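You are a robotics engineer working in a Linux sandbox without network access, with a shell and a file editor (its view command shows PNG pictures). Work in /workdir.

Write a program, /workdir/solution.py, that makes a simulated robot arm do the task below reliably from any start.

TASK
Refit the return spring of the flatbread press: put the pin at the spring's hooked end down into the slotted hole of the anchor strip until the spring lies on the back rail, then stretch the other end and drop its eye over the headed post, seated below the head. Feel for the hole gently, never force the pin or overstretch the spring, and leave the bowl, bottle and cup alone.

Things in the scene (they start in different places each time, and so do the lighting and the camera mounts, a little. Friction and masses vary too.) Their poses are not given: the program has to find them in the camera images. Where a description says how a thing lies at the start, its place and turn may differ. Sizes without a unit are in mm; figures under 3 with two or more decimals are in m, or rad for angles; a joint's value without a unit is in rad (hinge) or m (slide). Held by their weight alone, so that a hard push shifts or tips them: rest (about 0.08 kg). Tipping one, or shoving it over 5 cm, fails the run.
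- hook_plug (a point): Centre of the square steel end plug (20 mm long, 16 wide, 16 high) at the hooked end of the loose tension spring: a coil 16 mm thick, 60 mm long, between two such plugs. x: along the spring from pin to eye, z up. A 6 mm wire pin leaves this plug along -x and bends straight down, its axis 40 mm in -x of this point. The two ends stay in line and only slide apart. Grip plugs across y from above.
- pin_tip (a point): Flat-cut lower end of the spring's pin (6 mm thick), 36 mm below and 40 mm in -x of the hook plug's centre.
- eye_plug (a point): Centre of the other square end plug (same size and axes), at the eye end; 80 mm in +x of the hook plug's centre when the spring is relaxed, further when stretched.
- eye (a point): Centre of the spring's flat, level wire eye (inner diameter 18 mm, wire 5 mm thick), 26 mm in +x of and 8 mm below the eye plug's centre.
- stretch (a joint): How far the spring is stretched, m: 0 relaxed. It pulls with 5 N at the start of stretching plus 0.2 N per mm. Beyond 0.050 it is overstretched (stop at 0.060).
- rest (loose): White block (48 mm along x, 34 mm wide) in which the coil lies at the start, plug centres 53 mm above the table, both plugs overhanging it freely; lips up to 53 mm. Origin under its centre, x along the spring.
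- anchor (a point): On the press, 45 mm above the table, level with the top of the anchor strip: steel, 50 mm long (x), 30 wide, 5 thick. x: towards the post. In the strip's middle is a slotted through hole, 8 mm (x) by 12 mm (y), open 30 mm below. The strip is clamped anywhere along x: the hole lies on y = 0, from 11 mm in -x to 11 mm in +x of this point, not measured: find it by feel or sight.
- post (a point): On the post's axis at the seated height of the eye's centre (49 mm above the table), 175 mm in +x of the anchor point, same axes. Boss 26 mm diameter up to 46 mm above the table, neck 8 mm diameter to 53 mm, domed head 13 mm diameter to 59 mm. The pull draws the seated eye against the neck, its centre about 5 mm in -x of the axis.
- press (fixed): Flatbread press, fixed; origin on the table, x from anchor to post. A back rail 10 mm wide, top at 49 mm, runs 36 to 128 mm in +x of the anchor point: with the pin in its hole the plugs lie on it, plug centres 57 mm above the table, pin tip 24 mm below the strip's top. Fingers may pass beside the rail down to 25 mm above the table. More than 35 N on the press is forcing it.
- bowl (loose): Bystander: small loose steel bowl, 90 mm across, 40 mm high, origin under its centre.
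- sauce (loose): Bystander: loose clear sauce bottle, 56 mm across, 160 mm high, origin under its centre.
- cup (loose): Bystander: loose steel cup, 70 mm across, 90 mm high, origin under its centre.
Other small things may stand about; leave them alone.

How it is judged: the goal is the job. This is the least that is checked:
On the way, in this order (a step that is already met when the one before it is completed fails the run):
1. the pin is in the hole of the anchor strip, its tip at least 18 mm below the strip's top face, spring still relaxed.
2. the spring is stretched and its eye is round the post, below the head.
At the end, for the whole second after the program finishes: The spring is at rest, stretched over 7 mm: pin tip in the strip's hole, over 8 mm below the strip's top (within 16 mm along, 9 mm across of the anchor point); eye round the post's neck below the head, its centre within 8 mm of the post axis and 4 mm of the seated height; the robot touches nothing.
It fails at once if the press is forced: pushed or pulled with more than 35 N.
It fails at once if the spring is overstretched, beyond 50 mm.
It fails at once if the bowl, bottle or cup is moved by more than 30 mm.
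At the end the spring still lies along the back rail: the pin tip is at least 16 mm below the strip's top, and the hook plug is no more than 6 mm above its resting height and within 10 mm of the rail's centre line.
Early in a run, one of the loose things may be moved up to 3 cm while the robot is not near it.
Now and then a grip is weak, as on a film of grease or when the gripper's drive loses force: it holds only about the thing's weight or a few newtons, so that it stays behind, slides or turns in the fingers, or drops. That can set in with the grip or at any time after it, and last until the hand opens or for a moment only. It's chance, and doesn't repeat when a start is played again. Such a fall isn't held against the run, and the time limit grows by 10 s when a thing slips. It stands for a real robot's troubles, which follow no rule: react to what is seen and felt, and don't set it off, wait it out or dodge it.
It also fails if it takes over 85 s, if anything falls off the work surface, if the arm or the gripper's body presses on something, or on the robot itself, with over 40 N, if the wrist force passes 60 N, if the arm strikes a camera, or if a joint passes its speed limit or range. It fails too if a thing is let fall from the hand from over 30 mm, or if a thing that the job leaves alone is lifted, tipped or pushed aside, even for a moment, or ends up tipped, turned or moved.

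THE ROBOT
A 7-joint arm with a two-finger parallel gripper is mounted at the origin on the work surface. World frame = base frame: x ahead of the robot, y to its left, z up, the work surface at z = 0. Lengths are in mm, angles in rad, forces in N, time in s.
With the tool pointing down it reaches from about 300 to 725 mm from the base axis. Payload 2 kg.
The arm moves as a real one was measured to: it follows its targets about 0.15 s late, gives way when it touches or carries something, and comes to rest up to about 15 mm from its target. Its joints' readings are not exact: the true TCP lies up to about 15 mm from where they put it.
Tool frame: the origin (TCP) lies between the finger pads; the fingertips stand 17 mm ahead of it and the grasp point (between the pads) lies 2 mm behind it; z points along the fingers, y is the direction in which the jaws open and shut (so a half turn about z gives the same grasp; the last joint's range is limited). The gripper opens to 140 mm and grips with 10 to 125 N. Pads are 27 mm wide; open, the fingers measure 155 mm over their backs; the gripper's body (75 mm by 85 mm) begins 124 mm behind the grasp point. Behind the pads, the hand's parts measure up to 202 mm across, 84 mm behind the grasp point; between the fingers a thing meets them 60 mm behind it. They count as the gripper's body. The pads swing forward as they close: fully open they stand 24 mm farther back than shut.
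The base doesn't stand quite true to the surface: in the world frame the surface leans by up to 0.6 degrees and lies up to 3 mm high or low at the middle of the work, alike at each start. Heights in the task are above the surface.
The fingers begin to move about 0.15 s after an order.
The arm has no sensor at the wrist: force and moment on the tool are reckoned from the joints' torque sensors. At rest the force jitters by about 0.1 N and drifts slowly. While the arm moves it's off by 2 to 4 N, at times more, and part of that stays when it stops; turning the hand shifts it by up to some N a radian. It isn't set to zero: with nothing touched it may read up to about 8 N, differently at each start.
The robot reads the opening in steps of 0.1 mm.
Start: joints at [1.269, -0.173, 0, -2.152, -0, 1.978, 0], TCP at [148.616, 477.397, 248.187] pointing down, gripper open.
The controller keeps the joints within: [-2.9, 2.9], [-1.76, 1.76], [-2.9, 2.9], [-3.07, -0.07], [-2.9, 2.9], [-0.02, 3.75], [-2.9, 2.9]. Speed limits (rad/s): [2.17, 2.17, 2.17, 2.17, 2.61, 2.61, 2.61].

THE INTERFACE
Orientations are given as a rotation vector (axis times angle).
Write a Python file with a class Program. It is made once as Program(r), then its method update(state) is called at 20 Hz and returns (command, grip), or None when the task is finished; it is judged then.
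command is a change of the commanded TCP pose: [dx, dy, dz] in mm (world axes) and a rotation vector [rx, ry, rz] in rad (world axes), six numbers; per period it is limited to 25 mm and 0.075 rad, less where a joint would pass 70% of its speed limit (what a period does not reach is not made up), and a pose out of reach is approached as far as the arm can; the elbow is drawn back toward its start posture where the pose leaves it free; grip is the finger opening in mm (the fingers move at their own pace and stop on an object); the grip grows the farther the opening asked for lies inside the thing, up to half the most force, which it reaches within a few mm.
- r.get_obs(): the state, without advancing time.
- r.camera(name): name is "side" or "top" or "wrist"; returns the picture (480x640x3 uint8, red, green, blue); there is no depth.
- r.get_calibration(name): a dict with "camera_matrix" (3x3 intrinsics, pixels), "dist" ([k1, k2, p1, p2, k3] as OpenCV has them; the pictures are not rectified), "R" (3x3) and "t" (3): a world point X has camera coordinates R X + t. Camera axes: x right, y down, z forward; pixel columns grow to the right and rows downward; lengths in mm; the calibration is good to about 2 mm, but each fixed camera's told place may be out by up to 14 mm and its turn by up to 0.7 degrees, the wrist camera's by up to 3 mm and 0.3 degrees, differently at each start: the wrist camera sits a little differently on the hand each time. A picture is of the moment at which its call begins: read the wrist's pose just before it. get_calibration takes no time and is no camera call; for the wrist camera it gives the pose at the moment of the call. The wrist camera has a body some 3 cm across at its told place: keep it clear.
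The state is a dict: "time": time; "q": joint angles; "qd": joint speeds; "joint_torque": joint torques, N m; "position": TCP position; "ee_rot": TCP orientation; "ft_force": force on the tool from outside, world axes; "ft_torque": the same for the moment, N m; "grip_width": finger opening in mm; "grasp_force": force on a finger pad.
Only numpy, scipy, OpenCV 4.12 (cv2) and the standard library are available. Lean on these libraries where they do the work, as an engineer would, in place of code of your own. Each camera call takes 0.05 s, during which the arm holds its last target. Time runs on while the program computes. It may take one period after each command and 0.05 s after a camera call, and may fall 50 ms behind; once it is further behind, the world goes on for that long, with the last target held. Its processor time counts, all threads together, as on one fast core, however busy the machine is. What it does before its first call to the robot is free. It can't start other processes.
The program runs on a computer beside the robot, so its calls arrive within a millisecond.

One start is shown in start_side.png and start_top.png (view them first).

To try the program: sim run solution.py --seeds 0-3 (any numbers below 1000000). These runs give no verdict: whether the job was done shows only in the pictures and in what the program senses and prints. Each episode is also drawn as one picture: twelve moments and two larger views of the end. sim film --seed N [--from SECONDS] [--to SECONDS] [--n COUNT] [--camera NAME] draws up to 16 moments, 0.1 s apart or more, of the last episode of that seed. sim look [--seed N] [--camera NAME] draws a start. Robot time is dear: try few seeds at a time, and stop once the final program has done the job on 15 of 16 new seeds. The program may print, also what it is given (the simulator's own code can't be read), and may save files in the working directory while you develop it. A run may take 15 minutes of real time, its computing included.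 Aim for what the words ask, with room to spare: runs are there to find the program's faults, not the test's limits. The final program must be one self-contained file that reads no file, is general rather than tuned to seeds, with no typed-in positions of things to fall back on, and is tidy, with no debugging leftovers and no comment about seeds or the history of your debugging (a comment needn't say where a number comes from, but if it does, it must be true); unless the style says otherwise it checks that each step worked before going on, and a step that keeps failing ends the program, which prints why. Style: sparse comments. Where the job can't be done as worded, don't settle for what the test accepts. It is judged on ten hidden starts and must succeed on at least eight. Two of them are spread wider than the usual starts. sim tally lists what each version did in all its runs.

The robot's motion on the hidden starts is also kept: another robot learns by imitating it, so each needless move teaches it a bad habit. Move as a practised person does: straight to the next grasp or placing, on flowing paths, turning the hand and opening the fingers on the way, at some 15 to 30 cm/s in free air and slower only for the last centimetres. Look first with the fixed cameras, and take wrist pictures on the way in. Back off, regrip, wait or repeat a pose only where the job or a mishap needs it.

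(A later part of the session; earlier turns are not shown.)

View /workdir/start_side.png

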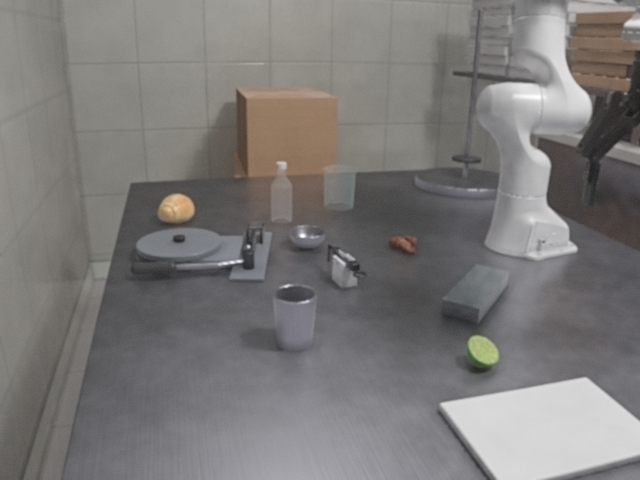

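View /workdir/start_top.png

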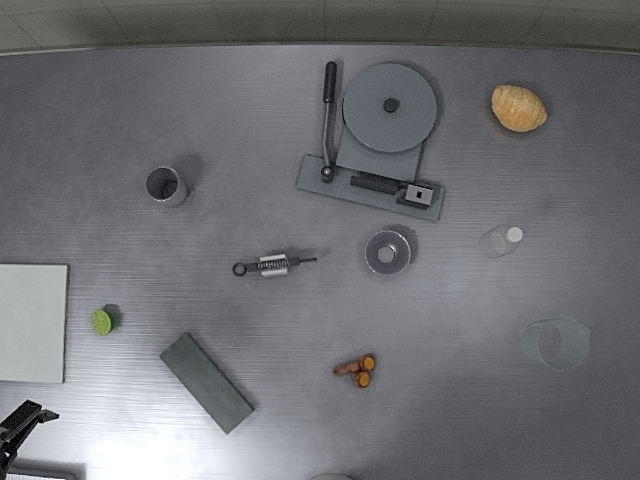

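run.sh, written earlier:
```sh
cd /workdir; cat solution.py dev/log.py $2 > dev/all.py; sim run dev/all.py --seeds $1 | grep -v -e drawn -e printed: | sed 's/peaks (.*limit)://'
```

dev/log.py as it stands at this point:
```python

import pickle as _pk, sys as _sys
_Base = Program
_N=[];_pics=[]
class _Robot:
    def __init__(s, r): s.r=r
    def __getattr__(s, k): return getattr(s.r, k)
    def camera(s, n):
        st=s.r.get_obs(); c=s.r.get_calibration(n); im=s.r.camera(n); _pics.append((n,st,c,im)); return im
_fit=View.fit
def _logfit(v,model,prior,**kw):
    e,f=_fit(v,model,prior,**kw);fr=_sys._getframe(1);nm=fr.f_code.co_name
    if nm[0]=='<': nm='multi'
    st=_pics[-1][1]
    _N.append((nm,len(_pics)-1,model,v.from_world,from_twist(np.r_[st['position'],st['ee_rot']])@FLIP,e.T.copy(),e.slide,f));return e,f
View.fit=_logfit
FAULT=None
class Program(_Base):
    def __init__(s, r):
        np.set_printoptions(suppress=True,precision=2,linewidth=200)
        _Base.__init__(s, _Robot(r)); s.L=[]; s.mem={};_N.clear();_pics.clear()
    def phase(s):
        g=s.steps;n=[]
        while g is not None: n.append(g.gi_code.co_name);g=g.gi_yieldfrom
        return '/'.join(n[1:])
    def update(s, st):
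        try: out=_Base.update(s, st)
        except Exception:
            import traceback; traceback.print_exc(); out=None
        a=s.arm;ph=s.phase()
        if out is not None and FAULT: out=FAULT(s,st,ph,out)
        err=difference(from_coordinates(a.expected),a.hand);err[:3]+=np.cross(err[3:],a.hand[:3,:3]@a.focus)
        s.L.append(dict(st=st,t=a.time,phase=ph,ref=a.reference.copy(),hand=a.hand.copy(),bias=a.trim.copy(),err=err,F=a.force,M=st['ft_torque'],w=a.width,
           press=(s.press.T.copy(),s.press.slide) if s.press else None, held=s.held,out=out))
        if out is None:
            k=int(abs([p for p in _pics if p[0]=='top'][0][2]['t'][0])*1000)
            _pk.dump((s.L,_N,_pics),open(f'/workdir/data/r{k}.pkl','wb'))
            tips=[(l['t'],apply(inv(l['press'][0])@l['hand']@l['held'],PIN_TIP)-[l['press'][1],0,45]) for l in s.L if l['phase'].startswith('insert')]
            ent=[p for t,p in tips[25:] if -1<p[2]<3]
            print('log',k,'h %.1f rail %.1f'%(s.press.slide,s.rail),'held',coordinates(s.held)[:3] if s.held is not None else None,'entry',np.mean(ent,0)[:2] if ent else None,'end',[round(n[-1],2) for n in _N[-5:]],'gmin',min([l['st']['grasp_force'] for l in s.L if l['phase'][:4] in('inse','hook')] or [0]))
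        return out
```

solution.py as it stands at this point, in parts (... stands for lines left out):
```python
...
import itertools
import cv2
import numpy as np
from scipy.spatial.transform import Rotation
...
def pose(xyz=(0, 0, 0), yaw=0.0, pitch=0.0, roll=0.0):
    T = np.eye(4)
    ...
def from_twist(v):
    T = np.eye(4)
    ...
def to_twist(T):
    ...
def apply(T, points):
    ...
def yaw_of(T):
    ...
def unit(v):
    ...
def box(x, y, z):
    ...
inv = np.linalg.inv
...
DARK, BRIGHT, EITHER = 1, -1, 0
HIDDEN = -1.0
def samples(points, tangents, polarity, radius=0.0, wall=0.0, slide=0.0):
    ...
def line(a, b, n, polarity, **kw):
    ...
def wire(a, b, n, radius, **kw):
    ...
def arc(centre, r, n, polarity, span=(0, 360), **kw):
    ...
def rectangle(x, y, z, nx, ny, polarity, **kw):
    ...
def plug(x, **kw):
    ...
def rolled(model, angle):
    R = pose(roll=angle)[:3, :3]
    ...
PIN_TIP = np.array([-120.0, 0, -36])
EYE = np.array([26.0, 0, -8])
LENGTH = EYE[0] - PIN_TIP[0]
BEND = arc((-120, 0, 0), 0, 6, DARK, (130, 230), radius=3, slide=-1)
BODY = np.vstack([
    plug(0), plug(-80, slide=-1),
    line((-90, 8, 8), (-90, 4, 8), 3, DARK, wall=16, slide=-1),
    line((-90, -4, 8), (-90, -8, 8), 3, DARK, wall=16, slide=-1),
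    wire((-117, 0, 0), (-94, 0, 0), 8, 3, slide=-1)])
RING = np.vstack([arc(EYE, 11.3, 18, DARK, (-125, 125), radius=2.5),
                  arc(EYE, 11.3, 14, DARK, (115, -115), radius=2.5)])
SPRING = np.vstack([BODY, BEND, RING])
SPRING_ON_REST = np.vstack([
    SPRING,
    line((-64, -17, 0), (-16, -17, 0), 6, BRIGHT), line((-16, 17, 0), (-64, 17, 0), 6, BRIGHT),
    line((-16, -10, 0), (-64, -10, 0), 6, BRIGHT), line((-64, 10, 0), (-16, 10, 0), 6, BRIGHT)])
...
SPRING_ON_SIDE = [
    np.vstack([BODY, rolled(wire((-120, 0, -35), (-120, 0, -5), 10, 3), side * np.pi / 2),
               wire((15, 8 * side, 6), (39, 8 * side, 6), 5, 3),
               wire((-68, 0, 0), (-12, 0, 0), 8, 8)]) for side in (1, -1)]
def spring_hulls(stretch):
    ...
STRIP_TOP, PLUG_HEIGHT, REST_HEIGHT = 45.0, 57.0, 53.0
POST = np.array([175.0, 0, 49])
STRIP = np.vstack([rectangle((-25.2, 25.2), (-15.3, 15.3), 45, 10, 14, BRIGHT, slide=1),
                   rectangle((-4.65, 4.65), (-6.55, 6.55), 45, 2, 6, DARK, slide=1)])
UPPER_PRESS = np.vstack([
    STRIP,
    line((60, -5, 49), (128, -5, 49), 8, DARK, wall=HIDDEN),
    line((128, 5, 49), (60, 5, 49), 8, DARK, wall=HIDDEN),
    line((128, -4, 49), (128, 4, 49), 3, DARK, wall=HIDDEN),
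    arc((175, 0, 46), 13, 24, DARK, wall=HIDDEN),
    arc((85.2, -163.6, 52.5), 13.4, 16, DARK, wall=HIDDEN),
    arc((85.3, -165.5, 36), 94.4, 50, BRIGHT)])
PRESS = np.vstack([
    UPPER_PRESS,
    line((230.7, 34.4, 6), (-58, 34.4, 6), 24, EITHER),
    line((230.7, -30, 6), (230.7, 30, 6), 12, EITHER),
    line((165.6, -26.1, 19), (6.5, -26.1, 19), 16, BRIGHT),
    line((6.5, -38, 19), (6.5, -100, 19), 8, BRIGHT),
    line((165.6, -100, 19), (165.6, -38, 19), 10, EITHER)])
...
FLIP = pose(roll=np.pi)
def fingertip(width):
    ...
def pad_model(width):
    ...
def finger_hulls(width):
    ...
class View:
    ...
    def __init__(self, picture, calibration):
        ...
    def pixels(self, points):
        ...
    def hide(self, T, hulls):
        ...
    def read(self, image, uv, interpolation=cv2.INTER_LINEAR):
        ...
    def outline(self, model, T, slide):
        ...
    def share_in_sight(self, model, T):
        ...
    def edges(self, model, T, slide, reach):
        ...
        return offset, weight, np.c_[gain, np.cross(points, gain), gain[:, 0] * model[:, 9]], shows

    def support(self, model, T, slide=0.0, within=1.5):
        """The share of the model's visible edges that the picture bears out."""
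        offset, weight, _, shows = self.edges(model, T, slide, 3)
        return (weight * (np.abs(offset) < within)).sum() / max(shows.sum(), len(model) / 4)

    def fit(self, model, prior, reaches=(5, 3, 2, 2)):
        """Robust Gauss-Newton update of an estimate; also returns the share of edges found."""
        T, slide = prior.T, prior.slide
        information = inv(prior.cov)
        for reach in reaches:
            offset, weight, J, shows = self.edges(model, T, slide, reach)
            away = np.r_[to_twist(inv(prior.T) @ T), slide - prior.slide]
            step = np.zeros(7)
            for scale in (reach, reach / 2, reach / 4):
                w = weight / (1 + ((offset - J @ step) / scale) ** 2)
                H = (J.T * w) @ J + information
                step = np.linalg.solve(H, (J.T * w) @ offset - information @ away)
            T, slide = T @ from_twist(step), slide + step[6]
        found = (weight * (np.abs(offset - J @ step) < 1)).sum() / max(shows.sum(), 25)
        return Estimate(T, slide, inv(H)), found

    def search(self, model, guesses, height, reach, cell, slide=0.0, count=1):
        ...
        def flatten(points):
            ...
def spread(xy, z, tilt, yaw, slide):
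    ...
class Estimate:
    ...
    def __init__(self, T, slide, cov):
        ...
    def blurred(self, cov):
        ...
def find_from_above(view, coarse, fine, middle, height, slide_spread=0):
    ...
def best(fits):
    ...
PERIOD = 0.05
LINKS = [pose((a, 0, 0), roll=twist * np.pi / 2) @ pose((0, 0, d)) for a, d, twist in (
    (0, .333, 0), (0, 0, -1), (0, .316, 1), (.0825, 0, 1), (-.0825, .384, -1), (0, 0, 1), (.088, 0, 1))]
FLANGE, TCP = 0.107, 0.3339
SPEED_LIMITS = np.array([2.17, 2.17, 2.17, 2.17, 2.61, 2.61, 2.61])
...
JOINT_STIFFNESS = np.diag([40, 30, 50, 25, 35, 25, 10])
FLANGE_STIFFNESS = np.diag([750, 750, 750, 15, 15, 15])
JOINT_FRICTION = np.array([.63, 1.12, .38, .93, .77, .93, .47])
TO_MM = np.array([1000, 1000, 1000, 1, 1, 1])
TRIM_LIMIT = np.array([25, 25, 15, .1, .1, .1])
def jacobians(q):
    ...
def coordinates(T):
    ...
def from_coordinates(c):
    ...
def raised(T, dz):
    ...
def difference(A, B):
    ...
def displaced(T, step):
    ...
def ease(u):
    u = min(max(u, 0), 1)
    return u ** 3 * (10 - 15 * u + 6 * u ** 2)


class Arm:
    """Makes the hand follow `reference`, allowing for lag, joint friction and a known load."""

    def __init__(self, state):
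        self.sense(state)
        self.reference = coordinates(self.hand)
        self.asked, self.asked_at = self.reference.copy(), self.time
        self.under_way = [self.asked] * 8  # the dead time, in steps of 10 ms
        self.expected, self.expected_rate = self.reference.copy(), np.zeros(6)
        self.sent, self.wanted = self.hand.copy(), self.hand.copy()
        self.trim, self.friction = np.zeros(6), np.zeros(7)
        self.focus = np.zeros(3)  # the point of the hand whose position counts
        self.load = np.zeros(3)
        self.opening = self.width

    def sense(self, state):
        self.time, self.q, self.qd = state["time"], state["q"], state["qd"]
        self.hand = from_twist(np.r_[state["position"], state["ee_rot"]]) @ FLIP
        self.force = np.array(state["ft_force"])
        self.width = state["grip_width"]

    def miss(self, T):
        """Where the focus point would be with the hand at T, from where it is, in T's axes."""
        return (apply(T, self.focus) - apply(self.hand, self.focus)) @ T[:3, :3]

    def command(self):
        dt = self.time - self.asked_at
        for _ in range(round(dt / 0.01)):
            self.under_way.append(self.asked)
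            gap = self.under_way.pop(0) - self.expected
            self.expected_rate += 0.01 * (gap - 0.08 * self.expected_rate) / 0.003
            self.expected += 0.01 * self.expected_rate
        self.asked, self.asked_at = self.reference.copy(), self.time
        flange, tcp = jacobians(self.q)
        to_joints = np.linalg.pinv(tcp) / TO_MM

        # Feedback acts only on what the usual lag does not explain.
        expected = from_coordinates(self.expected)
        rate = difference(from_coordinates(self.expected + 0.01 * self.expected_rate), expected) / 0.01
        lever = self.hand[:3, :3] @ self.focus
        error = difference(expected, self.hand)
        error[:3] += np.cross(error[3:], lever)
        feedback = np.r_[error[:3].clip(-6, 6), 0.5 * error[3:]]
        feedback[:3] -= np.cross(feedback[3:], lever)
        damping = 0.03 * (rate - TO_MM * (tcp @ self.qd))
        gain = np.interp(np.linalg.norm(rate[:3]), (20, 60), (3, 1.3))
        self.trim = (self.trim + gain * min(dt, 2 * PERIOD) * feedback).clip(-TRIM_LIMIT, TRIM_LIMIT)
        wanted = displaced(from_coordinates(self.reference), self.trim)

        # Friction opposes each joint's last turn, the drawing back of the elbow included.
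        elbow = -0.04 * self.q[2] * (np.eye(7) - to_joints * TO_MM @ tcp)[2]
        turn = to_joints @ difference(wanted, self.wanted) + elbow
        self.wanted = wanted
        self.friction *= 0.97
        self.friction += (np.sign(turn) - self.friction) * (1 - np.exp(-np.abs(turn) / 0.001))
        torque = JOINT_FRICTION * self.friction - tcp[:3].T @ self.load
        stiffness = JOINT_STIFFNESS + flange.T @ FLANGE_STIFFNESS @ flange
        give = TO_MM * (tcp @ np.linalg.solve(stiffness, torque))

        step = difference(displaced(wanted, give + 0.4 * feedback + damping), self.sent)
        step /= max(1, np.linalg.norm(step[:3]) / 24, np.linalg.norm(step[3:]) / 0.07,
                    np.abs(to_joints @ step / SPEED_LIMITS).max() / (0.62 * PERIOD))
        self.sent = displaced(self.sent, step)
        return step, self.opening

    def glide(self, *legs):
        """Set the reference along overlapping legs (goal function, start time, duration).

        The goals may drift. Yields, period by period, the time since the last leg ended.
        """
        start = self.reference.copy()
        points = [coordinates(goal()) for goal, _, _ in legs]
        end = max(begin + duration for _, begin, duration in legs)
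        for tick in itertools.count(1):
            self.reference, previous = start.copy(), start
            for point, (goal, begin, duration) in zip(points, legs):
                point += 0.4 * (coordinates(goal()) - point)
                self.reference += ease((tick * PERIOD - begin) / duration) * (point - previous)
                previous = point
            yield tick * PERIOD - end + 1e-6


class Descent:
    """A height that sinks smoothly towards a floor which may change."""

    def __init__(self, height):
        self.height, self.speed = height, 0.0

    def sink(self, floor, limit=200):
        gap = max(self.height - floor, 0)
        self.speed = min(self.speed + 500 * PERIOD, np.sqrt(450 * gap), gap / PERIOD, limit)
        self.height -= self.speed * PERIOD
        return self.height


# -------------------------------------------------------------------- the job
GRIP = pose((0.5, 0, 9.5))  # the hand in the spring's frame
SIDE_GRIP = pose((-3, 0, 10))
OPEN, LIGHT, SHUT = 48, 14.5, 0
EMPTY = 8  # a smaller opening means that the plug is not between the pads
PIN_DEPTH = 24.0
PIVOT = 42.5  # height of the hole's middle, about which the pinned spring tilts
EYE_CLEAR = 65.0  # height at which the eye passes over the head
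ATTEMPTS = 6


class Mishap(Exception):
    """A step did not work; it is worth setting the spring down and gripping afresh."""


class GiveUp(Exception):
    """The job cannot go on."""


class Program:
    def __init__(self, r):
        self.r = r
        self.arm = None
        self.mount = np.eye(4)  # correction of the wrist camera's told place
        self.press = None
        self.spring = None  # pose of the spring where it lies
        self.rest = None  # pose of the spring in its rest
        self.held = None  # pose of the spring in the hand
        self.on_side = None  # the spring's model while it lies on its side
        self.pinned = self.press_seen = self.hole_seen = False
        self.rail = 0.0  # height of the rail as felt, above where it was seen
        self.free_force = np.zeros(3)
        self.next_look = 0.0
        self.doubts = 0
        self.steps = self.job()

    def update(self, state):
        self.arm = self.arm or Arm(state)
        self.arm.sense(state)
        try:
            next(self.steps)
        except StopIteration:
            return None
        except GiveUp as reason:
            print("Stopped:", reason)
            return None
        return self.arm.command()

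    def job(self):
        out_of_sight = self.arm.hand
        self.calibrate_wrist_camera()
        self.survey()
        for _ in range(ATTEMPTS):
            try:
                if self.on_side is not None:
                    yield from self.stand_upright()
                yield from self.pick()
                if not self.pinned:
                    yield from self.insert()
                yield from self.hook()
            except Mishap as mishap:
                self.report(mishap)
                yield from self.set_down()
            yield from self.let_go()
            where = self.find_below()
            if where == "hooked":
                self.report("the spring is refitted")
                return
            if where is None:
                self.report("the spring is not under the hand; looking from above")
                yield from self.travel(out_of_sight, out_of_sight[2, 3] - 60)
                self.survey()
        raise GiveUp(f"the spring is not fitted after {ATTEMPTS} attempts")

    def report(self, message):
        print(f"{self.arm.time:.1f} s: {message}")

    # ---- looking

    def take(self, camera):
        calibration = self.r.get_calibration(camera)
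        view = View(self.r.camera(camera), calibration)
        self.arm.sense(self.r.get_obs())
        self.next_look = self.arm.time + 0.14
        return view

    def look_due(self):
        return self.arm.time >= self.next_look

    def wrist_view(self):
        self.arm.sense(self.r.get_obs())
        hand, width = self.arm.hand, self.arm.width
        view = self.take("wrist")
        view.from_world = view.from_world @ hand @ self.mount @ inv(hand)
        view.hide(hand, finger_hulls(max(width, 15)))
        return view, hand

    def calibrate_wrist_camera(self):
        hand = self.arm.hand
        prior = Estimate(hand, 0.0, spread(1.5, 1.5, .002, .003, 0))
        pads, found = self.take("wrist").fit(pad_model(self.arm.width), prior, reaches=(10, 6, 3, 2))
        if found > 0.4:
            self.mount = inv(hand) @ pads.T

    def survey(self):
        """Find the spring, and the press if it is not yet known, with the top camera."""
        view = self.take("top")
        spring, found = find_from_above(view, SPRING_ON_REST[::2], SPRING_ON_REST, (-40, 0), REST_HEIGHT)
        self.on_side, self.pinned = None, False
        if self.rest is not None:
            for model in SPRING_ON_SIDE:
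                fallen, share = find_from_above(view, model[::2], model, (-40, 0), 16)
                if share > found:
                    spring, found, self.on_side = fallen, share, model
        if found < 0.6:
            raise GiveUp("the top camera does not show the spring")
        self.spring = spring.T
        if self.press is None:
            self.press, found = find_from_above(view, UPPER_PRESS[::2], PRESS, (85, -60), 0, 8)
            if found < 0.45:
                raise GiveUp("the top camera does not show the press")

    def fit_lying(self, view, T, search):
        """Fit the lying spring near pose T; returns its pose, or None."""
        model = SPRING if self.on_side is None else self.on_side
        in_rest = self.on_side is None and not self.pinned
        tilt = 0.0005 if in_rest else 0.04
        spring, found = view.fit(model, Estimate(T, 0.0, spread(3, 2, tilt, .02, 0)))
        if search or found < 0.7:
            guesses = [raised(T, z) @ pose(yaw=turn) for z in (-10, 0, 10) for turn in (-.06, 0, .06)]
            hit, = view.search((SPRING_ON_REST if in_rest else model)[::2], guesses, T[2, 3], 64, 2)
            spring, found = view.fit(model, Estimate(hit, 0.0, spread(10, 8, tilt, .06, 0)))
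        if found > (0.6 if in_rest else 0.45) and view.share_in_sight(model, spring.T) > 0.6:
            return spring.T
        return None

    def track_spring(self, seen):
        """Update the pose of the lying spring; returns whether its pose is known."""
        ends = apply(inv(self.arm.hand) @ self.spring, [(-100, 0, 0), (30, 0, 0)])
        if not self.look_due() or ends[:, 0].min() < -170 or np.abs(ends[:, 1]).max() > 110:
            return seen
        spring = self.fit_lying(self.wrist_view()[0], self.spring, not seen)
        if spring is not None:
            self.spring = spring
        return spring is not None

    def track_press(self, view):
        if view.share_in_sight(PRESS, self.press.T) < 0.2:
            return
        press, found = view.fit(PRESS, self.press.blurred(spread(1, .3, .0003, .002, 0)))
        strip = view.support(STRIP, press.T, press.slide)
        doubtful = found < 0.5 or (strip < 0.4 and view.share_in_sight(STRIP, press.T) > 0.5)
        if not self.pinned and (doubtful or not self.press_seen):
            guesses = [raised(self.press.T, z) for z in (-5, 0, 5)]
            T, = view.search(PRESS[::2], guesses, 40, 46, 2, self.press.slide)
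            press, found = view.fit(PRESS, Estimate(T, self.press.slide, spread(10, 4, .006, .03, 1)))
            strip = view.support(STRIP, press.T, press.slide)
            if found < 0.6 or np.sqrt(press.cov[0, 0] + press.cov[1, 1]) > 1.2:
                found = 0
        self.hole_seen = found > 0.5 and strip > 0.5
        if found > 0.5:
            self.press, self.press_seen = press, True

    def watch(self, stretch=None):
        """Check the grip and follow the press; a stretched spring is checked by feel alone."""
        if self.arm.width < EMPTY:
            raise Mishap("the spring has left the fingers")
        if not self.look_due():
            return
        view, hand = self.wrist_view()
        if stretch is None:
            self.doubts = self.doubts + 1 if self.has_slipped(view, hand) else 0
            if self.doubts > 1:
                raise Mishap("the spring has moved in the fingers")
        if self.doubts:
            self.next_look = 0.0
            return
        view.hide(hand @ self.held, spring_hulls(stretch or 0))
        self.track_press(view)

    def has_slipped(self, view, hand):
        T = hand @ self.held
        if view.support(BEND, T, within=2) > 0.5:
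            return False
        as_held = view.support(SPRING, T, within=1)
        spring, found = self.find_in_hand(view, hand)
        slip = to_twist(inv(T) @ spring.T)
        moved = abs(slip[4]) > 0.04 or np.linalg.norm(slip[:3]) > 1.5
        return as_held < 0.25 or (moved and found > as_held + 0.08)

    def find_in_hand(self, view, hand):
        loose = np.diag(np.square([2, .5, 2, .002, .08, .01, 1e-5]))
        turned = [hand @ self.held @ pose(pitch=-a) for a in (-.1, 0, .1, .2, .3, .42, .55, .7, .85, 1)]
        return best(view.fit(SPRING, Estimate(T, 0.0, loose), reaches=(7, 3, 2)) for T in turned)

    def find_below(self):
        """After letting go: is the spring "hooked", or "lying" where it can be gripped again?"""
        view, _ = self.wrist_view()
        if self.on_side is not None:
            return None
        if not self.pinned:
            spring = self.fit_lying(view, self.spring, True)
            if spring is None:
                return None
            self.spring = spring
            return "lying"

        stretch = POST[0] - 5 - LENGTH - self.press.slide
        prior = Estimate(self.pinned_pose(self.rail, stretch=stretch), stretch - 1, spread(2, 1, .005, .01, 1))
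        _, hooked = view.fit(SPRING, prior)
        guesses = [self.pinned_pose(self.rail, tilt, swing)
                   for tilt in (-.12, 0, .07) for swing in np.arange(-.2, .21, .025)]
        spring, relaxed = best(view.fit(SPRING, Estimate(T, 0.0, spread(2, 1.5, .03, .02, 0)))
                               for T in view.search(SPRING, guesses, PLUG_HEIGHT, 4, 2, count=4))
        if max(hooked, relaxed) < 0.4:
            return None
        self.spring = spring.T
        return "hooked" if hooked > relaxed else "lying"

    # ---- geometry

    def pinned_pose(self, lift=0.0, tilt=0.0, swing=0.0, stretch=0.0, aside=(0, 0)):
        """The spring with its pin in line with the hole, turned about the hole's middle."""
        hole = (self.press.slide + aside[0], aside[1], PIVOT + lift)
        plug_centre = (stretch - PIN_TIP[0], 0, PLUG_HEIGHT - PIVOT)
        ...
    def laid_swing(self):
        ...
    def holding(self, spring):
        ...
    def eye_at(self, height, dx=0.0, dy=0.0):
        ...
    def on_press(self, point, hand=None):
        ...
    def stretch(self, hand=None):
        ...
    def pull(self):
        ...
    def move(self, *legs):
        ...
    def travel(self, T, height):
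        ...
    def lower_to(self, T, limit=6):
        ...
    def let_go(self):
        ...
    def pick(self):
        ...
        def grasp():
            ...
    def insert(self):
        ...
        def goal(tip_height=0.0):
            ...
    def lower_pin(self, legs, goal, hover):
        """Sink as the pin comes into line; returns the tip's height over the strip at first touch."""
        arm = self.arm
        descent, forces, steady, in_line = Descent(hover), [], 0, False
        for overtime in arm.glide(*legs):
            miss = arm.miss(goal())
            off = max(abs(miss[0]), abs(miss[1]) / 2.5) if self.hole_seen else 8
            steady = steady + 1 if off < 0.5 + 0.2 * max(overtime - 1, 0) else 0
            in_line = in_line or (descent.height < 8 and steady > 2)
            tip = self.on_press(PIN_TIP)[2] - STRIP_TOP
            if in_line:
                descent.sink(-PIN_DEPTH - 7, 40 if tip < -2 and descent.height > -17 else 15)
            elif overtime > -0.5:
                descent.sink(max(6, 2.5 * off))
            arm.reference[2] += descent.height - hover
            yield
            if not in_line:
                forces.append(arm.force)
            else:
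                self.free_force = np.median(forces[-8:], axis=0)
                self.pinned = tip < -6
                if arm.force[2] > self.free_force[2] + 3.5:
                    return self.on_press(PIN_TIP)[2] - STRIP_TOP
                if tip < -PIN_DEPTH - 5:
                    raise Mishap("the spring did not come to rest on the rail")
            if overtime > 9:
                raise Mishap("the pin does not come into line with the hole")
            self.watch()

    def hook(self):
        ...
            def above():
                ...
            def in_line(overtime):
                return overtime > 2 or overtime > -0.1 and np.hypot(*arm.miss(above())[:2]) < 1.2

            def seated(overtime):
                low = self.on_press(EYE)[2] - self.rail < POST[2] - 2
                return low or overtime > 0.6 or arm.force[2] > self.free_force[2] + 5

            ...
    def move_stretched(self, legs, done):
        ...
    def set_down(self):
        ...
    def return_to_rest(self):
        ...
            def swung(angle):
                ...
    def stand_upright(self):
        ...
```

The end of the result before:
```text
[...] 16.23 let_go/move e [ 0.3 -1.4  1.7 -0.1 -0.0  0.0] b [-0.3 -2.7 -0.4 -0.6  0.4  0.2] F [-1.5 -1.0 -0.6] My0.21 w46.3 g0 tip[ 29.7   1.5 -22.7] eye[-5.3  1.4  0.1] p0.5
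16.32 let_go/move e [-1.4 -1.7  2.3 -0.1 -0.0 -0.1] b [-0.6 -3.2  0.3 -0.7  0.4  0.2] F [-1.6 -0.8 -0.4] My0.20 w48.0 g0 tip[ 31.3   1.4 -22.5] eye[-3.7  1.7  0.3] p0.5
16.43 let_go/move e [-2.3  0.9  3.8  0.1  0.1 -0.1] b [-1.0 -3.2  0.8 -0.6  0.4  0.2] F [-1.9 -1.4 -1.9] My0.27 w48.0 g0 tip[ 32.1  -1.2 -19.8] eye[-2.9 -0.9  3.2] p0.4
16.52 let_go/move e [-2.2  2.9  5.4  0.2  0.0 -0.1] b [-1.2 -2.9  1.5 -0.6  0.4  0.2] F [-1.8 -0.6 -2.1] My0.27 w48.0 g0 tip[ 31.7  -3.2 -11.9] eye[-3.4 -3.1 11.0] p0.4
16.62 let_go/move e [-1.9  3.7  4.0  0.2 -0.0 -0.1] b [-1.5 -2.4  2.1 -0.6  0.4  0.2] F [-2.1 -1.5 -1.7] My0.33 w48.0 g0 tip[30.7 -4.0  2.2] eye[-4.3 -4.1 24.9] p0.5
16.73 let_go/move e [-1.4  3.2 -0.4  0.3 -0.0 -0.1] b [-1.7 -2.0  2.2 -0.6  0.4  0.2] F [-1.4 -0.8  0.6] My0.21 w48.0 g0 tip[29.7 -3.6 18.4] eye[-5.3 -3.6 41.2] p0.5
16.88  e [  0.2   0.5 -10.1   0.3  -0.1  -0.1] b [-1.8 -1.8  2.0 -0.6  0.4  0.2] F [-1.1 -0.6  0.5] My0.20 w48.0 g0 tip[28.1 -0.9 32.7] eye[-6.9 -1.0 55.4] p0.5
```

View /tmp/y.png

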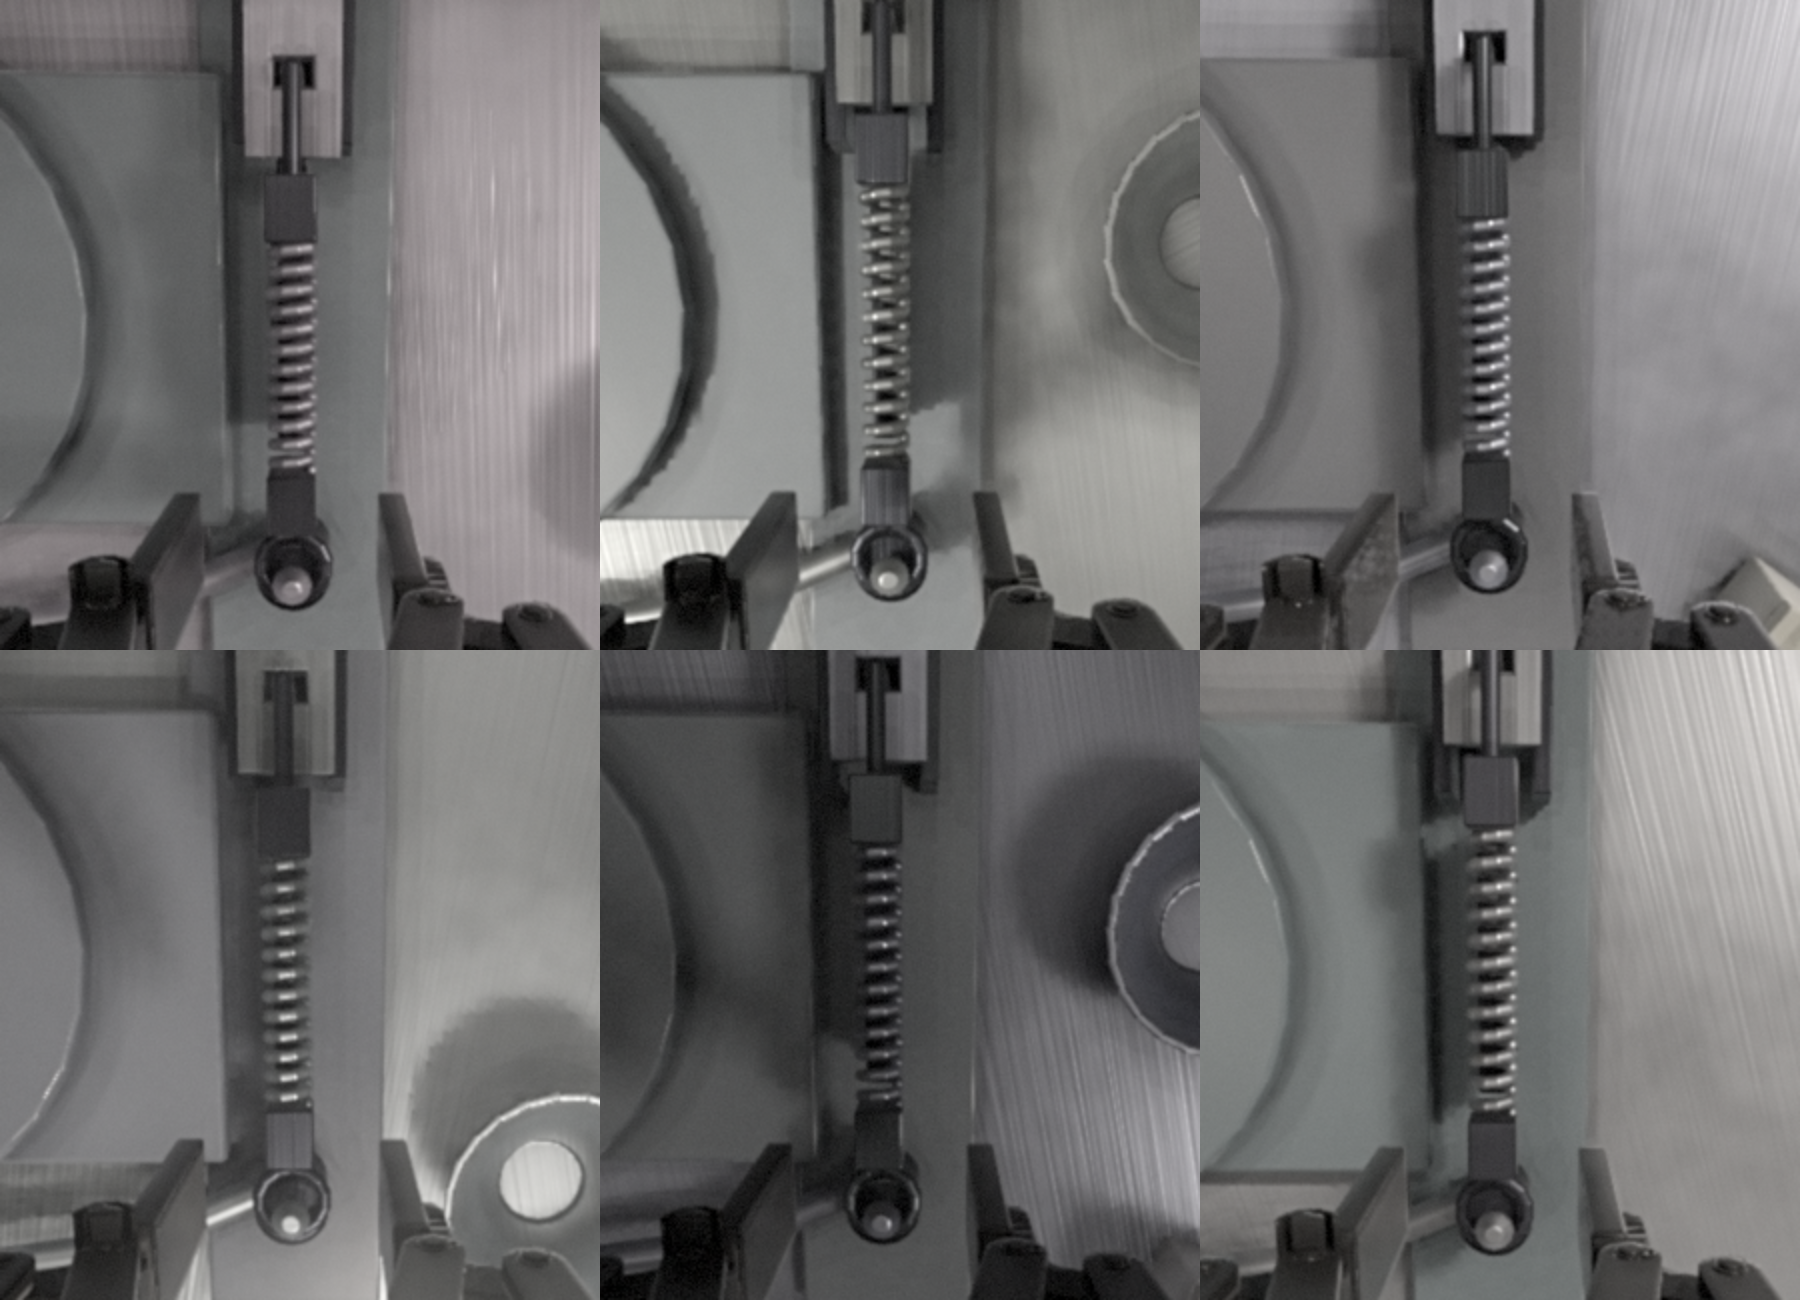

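```bash
cd /workdir; cat > dev/t6.py <<'E'
import sys,pickle;sys.path.insert(0,'.')
from solution import *
np.set_printoptions(suppress=True,precision=2,linewidth=220)
def prof(v,T,s):
    x=np.linspace(-66-s,-14,96);pts=np.stack(np.broadcast_arrays(x[None],np.linspace(-4,4,7)[:,None],6.5),-1)
    g=v.read(v.gray,v.pixels(apply(v.from_world@T,pts)));g=np.log(g+20);g-=g.mean(1,keepdims=True);return x,g*np.hanning(96)
for k in (2588,21483,8037,31206,66958,40030):
    L,N,P=pickle.load(open(f'data/r{k}.pkl','rb'));T,h=L[-1]['press']
    for n,S,s in ((N[-1],T@pose((144,0,59)),23-h),([n for n in N if n[0]=='pick'][0],None,0)):
        v=View(P[n[1]][3],P[n[1]][2]);v.from_world=n[3];x,g=prof(v,n[5] if S is None else S,s)
        Ns=np.arange(6,16,.25);A=[np.abs(g@np.exp(2j*np.pi*x*t/(60+s))).mean()/24 for t in Ns];print(k,round(s,1),Ns[np.argmax(A)],np.array(A[::2]))
E
python3 dev/t6.py
```

```text
2588 11.9 12.0 [0.03 0.03 0.02 0.02 0.02 0.02 0.02 0.02 0.02 0.1  0.24 0.39 0.46 0.43 0.31 0.16 0.05 0.02 0.01 0.01]
2588 0 12.0 [0.02 0.02 0.02 0.02 0.02 0.03 0.03 0.02 0.03 0.08 0.15 0.21 0.24 0.21 0.14 0.07 0.02 0.02 0.03 0.03]
21483 29.3 12.25 [0.01 0.02 0.02 0.02 0.02 0.02 0.02 0.03 0.03 0.05 0.14 0.27 0.37 0.39 0.32 0.21 0.09 0.02 0.02 0.02]
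21483 0 12.0 [0.02 0.01 0.01 0.02 0.02 0.03 0.03 0.02 0.04 0.11 0.21 0.29 0.33 0.29 0.2  0.1  0.03 0.01 0.01 0.01]
8037 16.1 12.25 [0.02 0.02 0.02 0.02 0.02 0.02 0.01 0.02 0.01 0.07 0.22 0.38 0.49 0.49 0.38 0.22 0.08 0.03 0.03 0.02]
8037 0 12.0 [0.02 0.02 0.02 0.02 0.02 0.02 0.02 0.02 0.03 0.1  0.21 0.32 0.36 0.32 0.22 0.11 0.03 0.02 0.01 0.01]
31206 19.1 12.25 [0.03 0.02 0.02 0.01 0.01 0.01 0.01 0.01 0.01 0.06 0.18 0.31 0.4  0.4  0.31 0.18 0.07 0.02 0.02 0.01]
31206 0 12.0 [0.02 0.01 0.01 0.01 0.01 0.01 0.02 0.02 0.04 0.09 0.16 0.23 0.26 0.24 0.17 0.1  0.04 0.01 0.01 0.01]
66958 23.9 12.25 [0.02 0.02 0.02 0.02 0.02 0.02 0.01 0.02 0.02 0.08 0.22 0.39 0.51 0.51 0.4  0.23 0.08 0.02 0.03 0.01]
66958 0 12.0 [0.03 0.04 0.04 0.03 0.03 0.03 0.02 0.02 0.05 0.11 0.21 0.3  0.34 0.3  0.21 0.11 0.05 0.03 0.03 0.03]
40030 30.9 12.25 [0.02 0.02 0.02 0.02 0.02 0.02 0.03 0.04 0.02 0.08 0.25 0.45 0.57 0.56 0.41 0.22 0.07 0.03 0.03 0.01]
40030 0 12.0 [0.02 0.02 0.02 0.02 0.02 0.02 0.02 0.02 0.03 0.1  0.21 0.31 0.35 0.31 0.21 0.1  0.02 0.02 0.02 0.02]
```

```bash
cd /workdir; python3 - <<'E'
s=open('solution.py').read()
s=s.replace('''    def fit(self, model, prior, reaches''','''    def coil(self, T, stretch):
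        """Contrast of a coil's twelve turns, were the spring at T and so far stretched."""
        x, y = np.meshgrid(np.linspace(-66 - stretch, -14, 96), np.linspace(-6, 6, 9))
        points = apply(self.from_world @ T, np.dstack([x, y, np.sqrt(64 - y ** 2)]))
        shade = np.log(self.read(self.gray, self.pixels(points)) + 20)
        wave = np.hanning(96) * np.exp(24j * np.pi * x[0] / (60 + stretch)) / 24
        return np.abs((shade - shade.mean(1, keepdims=True)) @ wave).mean()

    def fit(self, model, prior, reaches''')
a=s.index("        stretch = POST[0] - 5 - LENGTH");b=s.index("    # ---- geometry")
s=s[:a]+'''        self.track_press(view)
        stretch = POST[0] - 5 - LENGTH - self.press.slide
        hooked = view.coil(self.pinned_pose(self.rail, stretch=stretch), stretch - 1)
        swings = np.arange(-.3, .3, .015)
        relaxed = np.array([view.coil(self.pinned_pose(self.rail, 0, swing), 0) for swing in swings])
        if max(hooked, relaxed.max()) < 0.1:
            return None
        if hooked > relaxed.max():
            return "hooked"
        swing = np.average(swings, weights=(relaxed - 0.6 * relaxed.max()).clip(0))
        self.spring = self.fit_pinned(view, self.pinned_pose(self.rail, 0, swing), 0.04)
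        return "lying"

    def fit_pinned(self, view, T, turn):
        """Fit the relaxed spring near T, free mainly to turn about its pin."""
        about_pin = np.eye(7)
        about_pin[1, 5], about_pin[2, 4] = -PIN_TIP[0], PIN_TIP[0]
        cov = about_pin @ spread(1, .5, turn / 2, turn, 0) @ about_pin.T
        return view.fit(SPRING, Estimate(T, 0.0, cov))[0].T

'''+s[b:]
s=s.replace('''        model = SPRING if self.on_side is None else self.on_side
        in_rest = self.on_side is None and not self.pinned
''','''        in_rest = self.on_side is None
        model = SPRING if in_rest else self.on_side
''')
s=s.replace('''        spring = self.fit_lying(self.wrist_view()[0], self.spring, not seen)
''','''        view, _ = self.wrist_view()
        if self.pinned:
            spring = self.fit_pinned(view, self.spring, 0.01)
            spring = spring if view.coil(spring, 0) > 0.08 else None
        else:
            spring = self.fit_lying(view, self.spring, not seen)
''')
s=s.replace("abs(miss[1]) / 2.5) if","abs(miss[1]) / 3) if").replace("if off < 0.5 + 0.2","if off < 0.6 + 0.2").replace("overtime > -0.1 and np.hypot","overtime > -0.15 and np.hypot")
s=s.replace("< POST[2] - 2\n                return low or overtime > 0.6 or","< POST[2] - 1.2\n                return low or overtime > 0.15 or")
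open('solution.py','w').write(s)
E
sed -i "s/'end',\[round(n\[-1\],2) for n in _N\[-5:\]\],//" dev/log.py
cat > dev/fA.py <<'E'

def FAULT(s,st,ph,out):   # stays behind at the first lift
    m=s.mem
    if ph.startswith('insert'): m.setdefault('t',st['time'])
    if 't' in m and not m.get('done'):
        if out[1]>30: m['done']=1
        else: return out[0],17
    return out
E
cat > dev/fC.py <<'E'

def FAULT(s,st,ph,out):   # slips out while stretching
    m=s.mem
    if ph.startswith('hook') and s.stretch()>14: m.setdefault('t',st['time'])
    if 't' in m and st['time']<m['t']+.25: return out[0],17.5
    return out
E
cat > dev/fD.py <<'E'

_pp=_Base.pinned_pose;_ea=_Base.eye_at
_Base.pinned_pose=lambda s,lift=0.,tilt=0.,swing=0.,stretch=0.,aside=(0,0): _pp(s,lift,tilt,swing,stretch,np.add(aside,(2.4*isinstance(aside,np.ndarray),0)))
_Base.eye_at=lambda s,h,dx=0.,dy=0.: _ea(s,h,dx+(4.5 if dx>-4 else 0),dy)
E
sh dev/run.sh 12 dev/fA.py; sh dev/run.sh 13 dev/fC.py; sh dev/run.sh 0 dev/fD.py
```

```text
seed 12: stopped at 36.58 s: the program stopped with an error, or used up its computing time (36.58 s, 0.28 s of it while the program computed)
   {'wrist_N': 12.4, 'joint_speed': 0.38}
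    Traceback (most recent call last):
      File "/workdir/dev/all.py", line 1071, in update
        _pk.dump((s.L,_N,_pics),open(f'/workdir/data/r{k}.pkl','wb'))
        ~~~~~~~~^^^^^^^^^^^^^^^^^^^^^^^^^^^^^^^^^^^^^^^^^^^^^^^^^^^^^
    OSError: [Errno 27] File too large
    5.3 s: the spring has moved in the fingers
    7.0 s: the spring is not under the hand; looking from above
    36.6 s: the spring is refitted
1 run
seed 13: ran (18.93 s, 0.18 s of it while the program computed)
   {'wrist_N': 15.54, 'joint_speed': 0.46}
    10.9 s: the spring does not pull
    17.6 s: the spring is refitted
    log 50517 h -10.1 rail 2.8 held [ 0.28  0.82 -9.43] entry [ 0.1  -0.13] gmin 0.0
1 run
seed 0: ran (14.82 s, 0.12 s of it while the program computed)
   {'wrist_N': 12.51, 'joint_speed': 0.33}
    13.5 s: the spring is refitted
    log 18092 h 5.9 rail 0.9 held [-0.41  0.25 -9.1 ] entry [2.29 0.31] gmin 62.54373639822006
1 run
```

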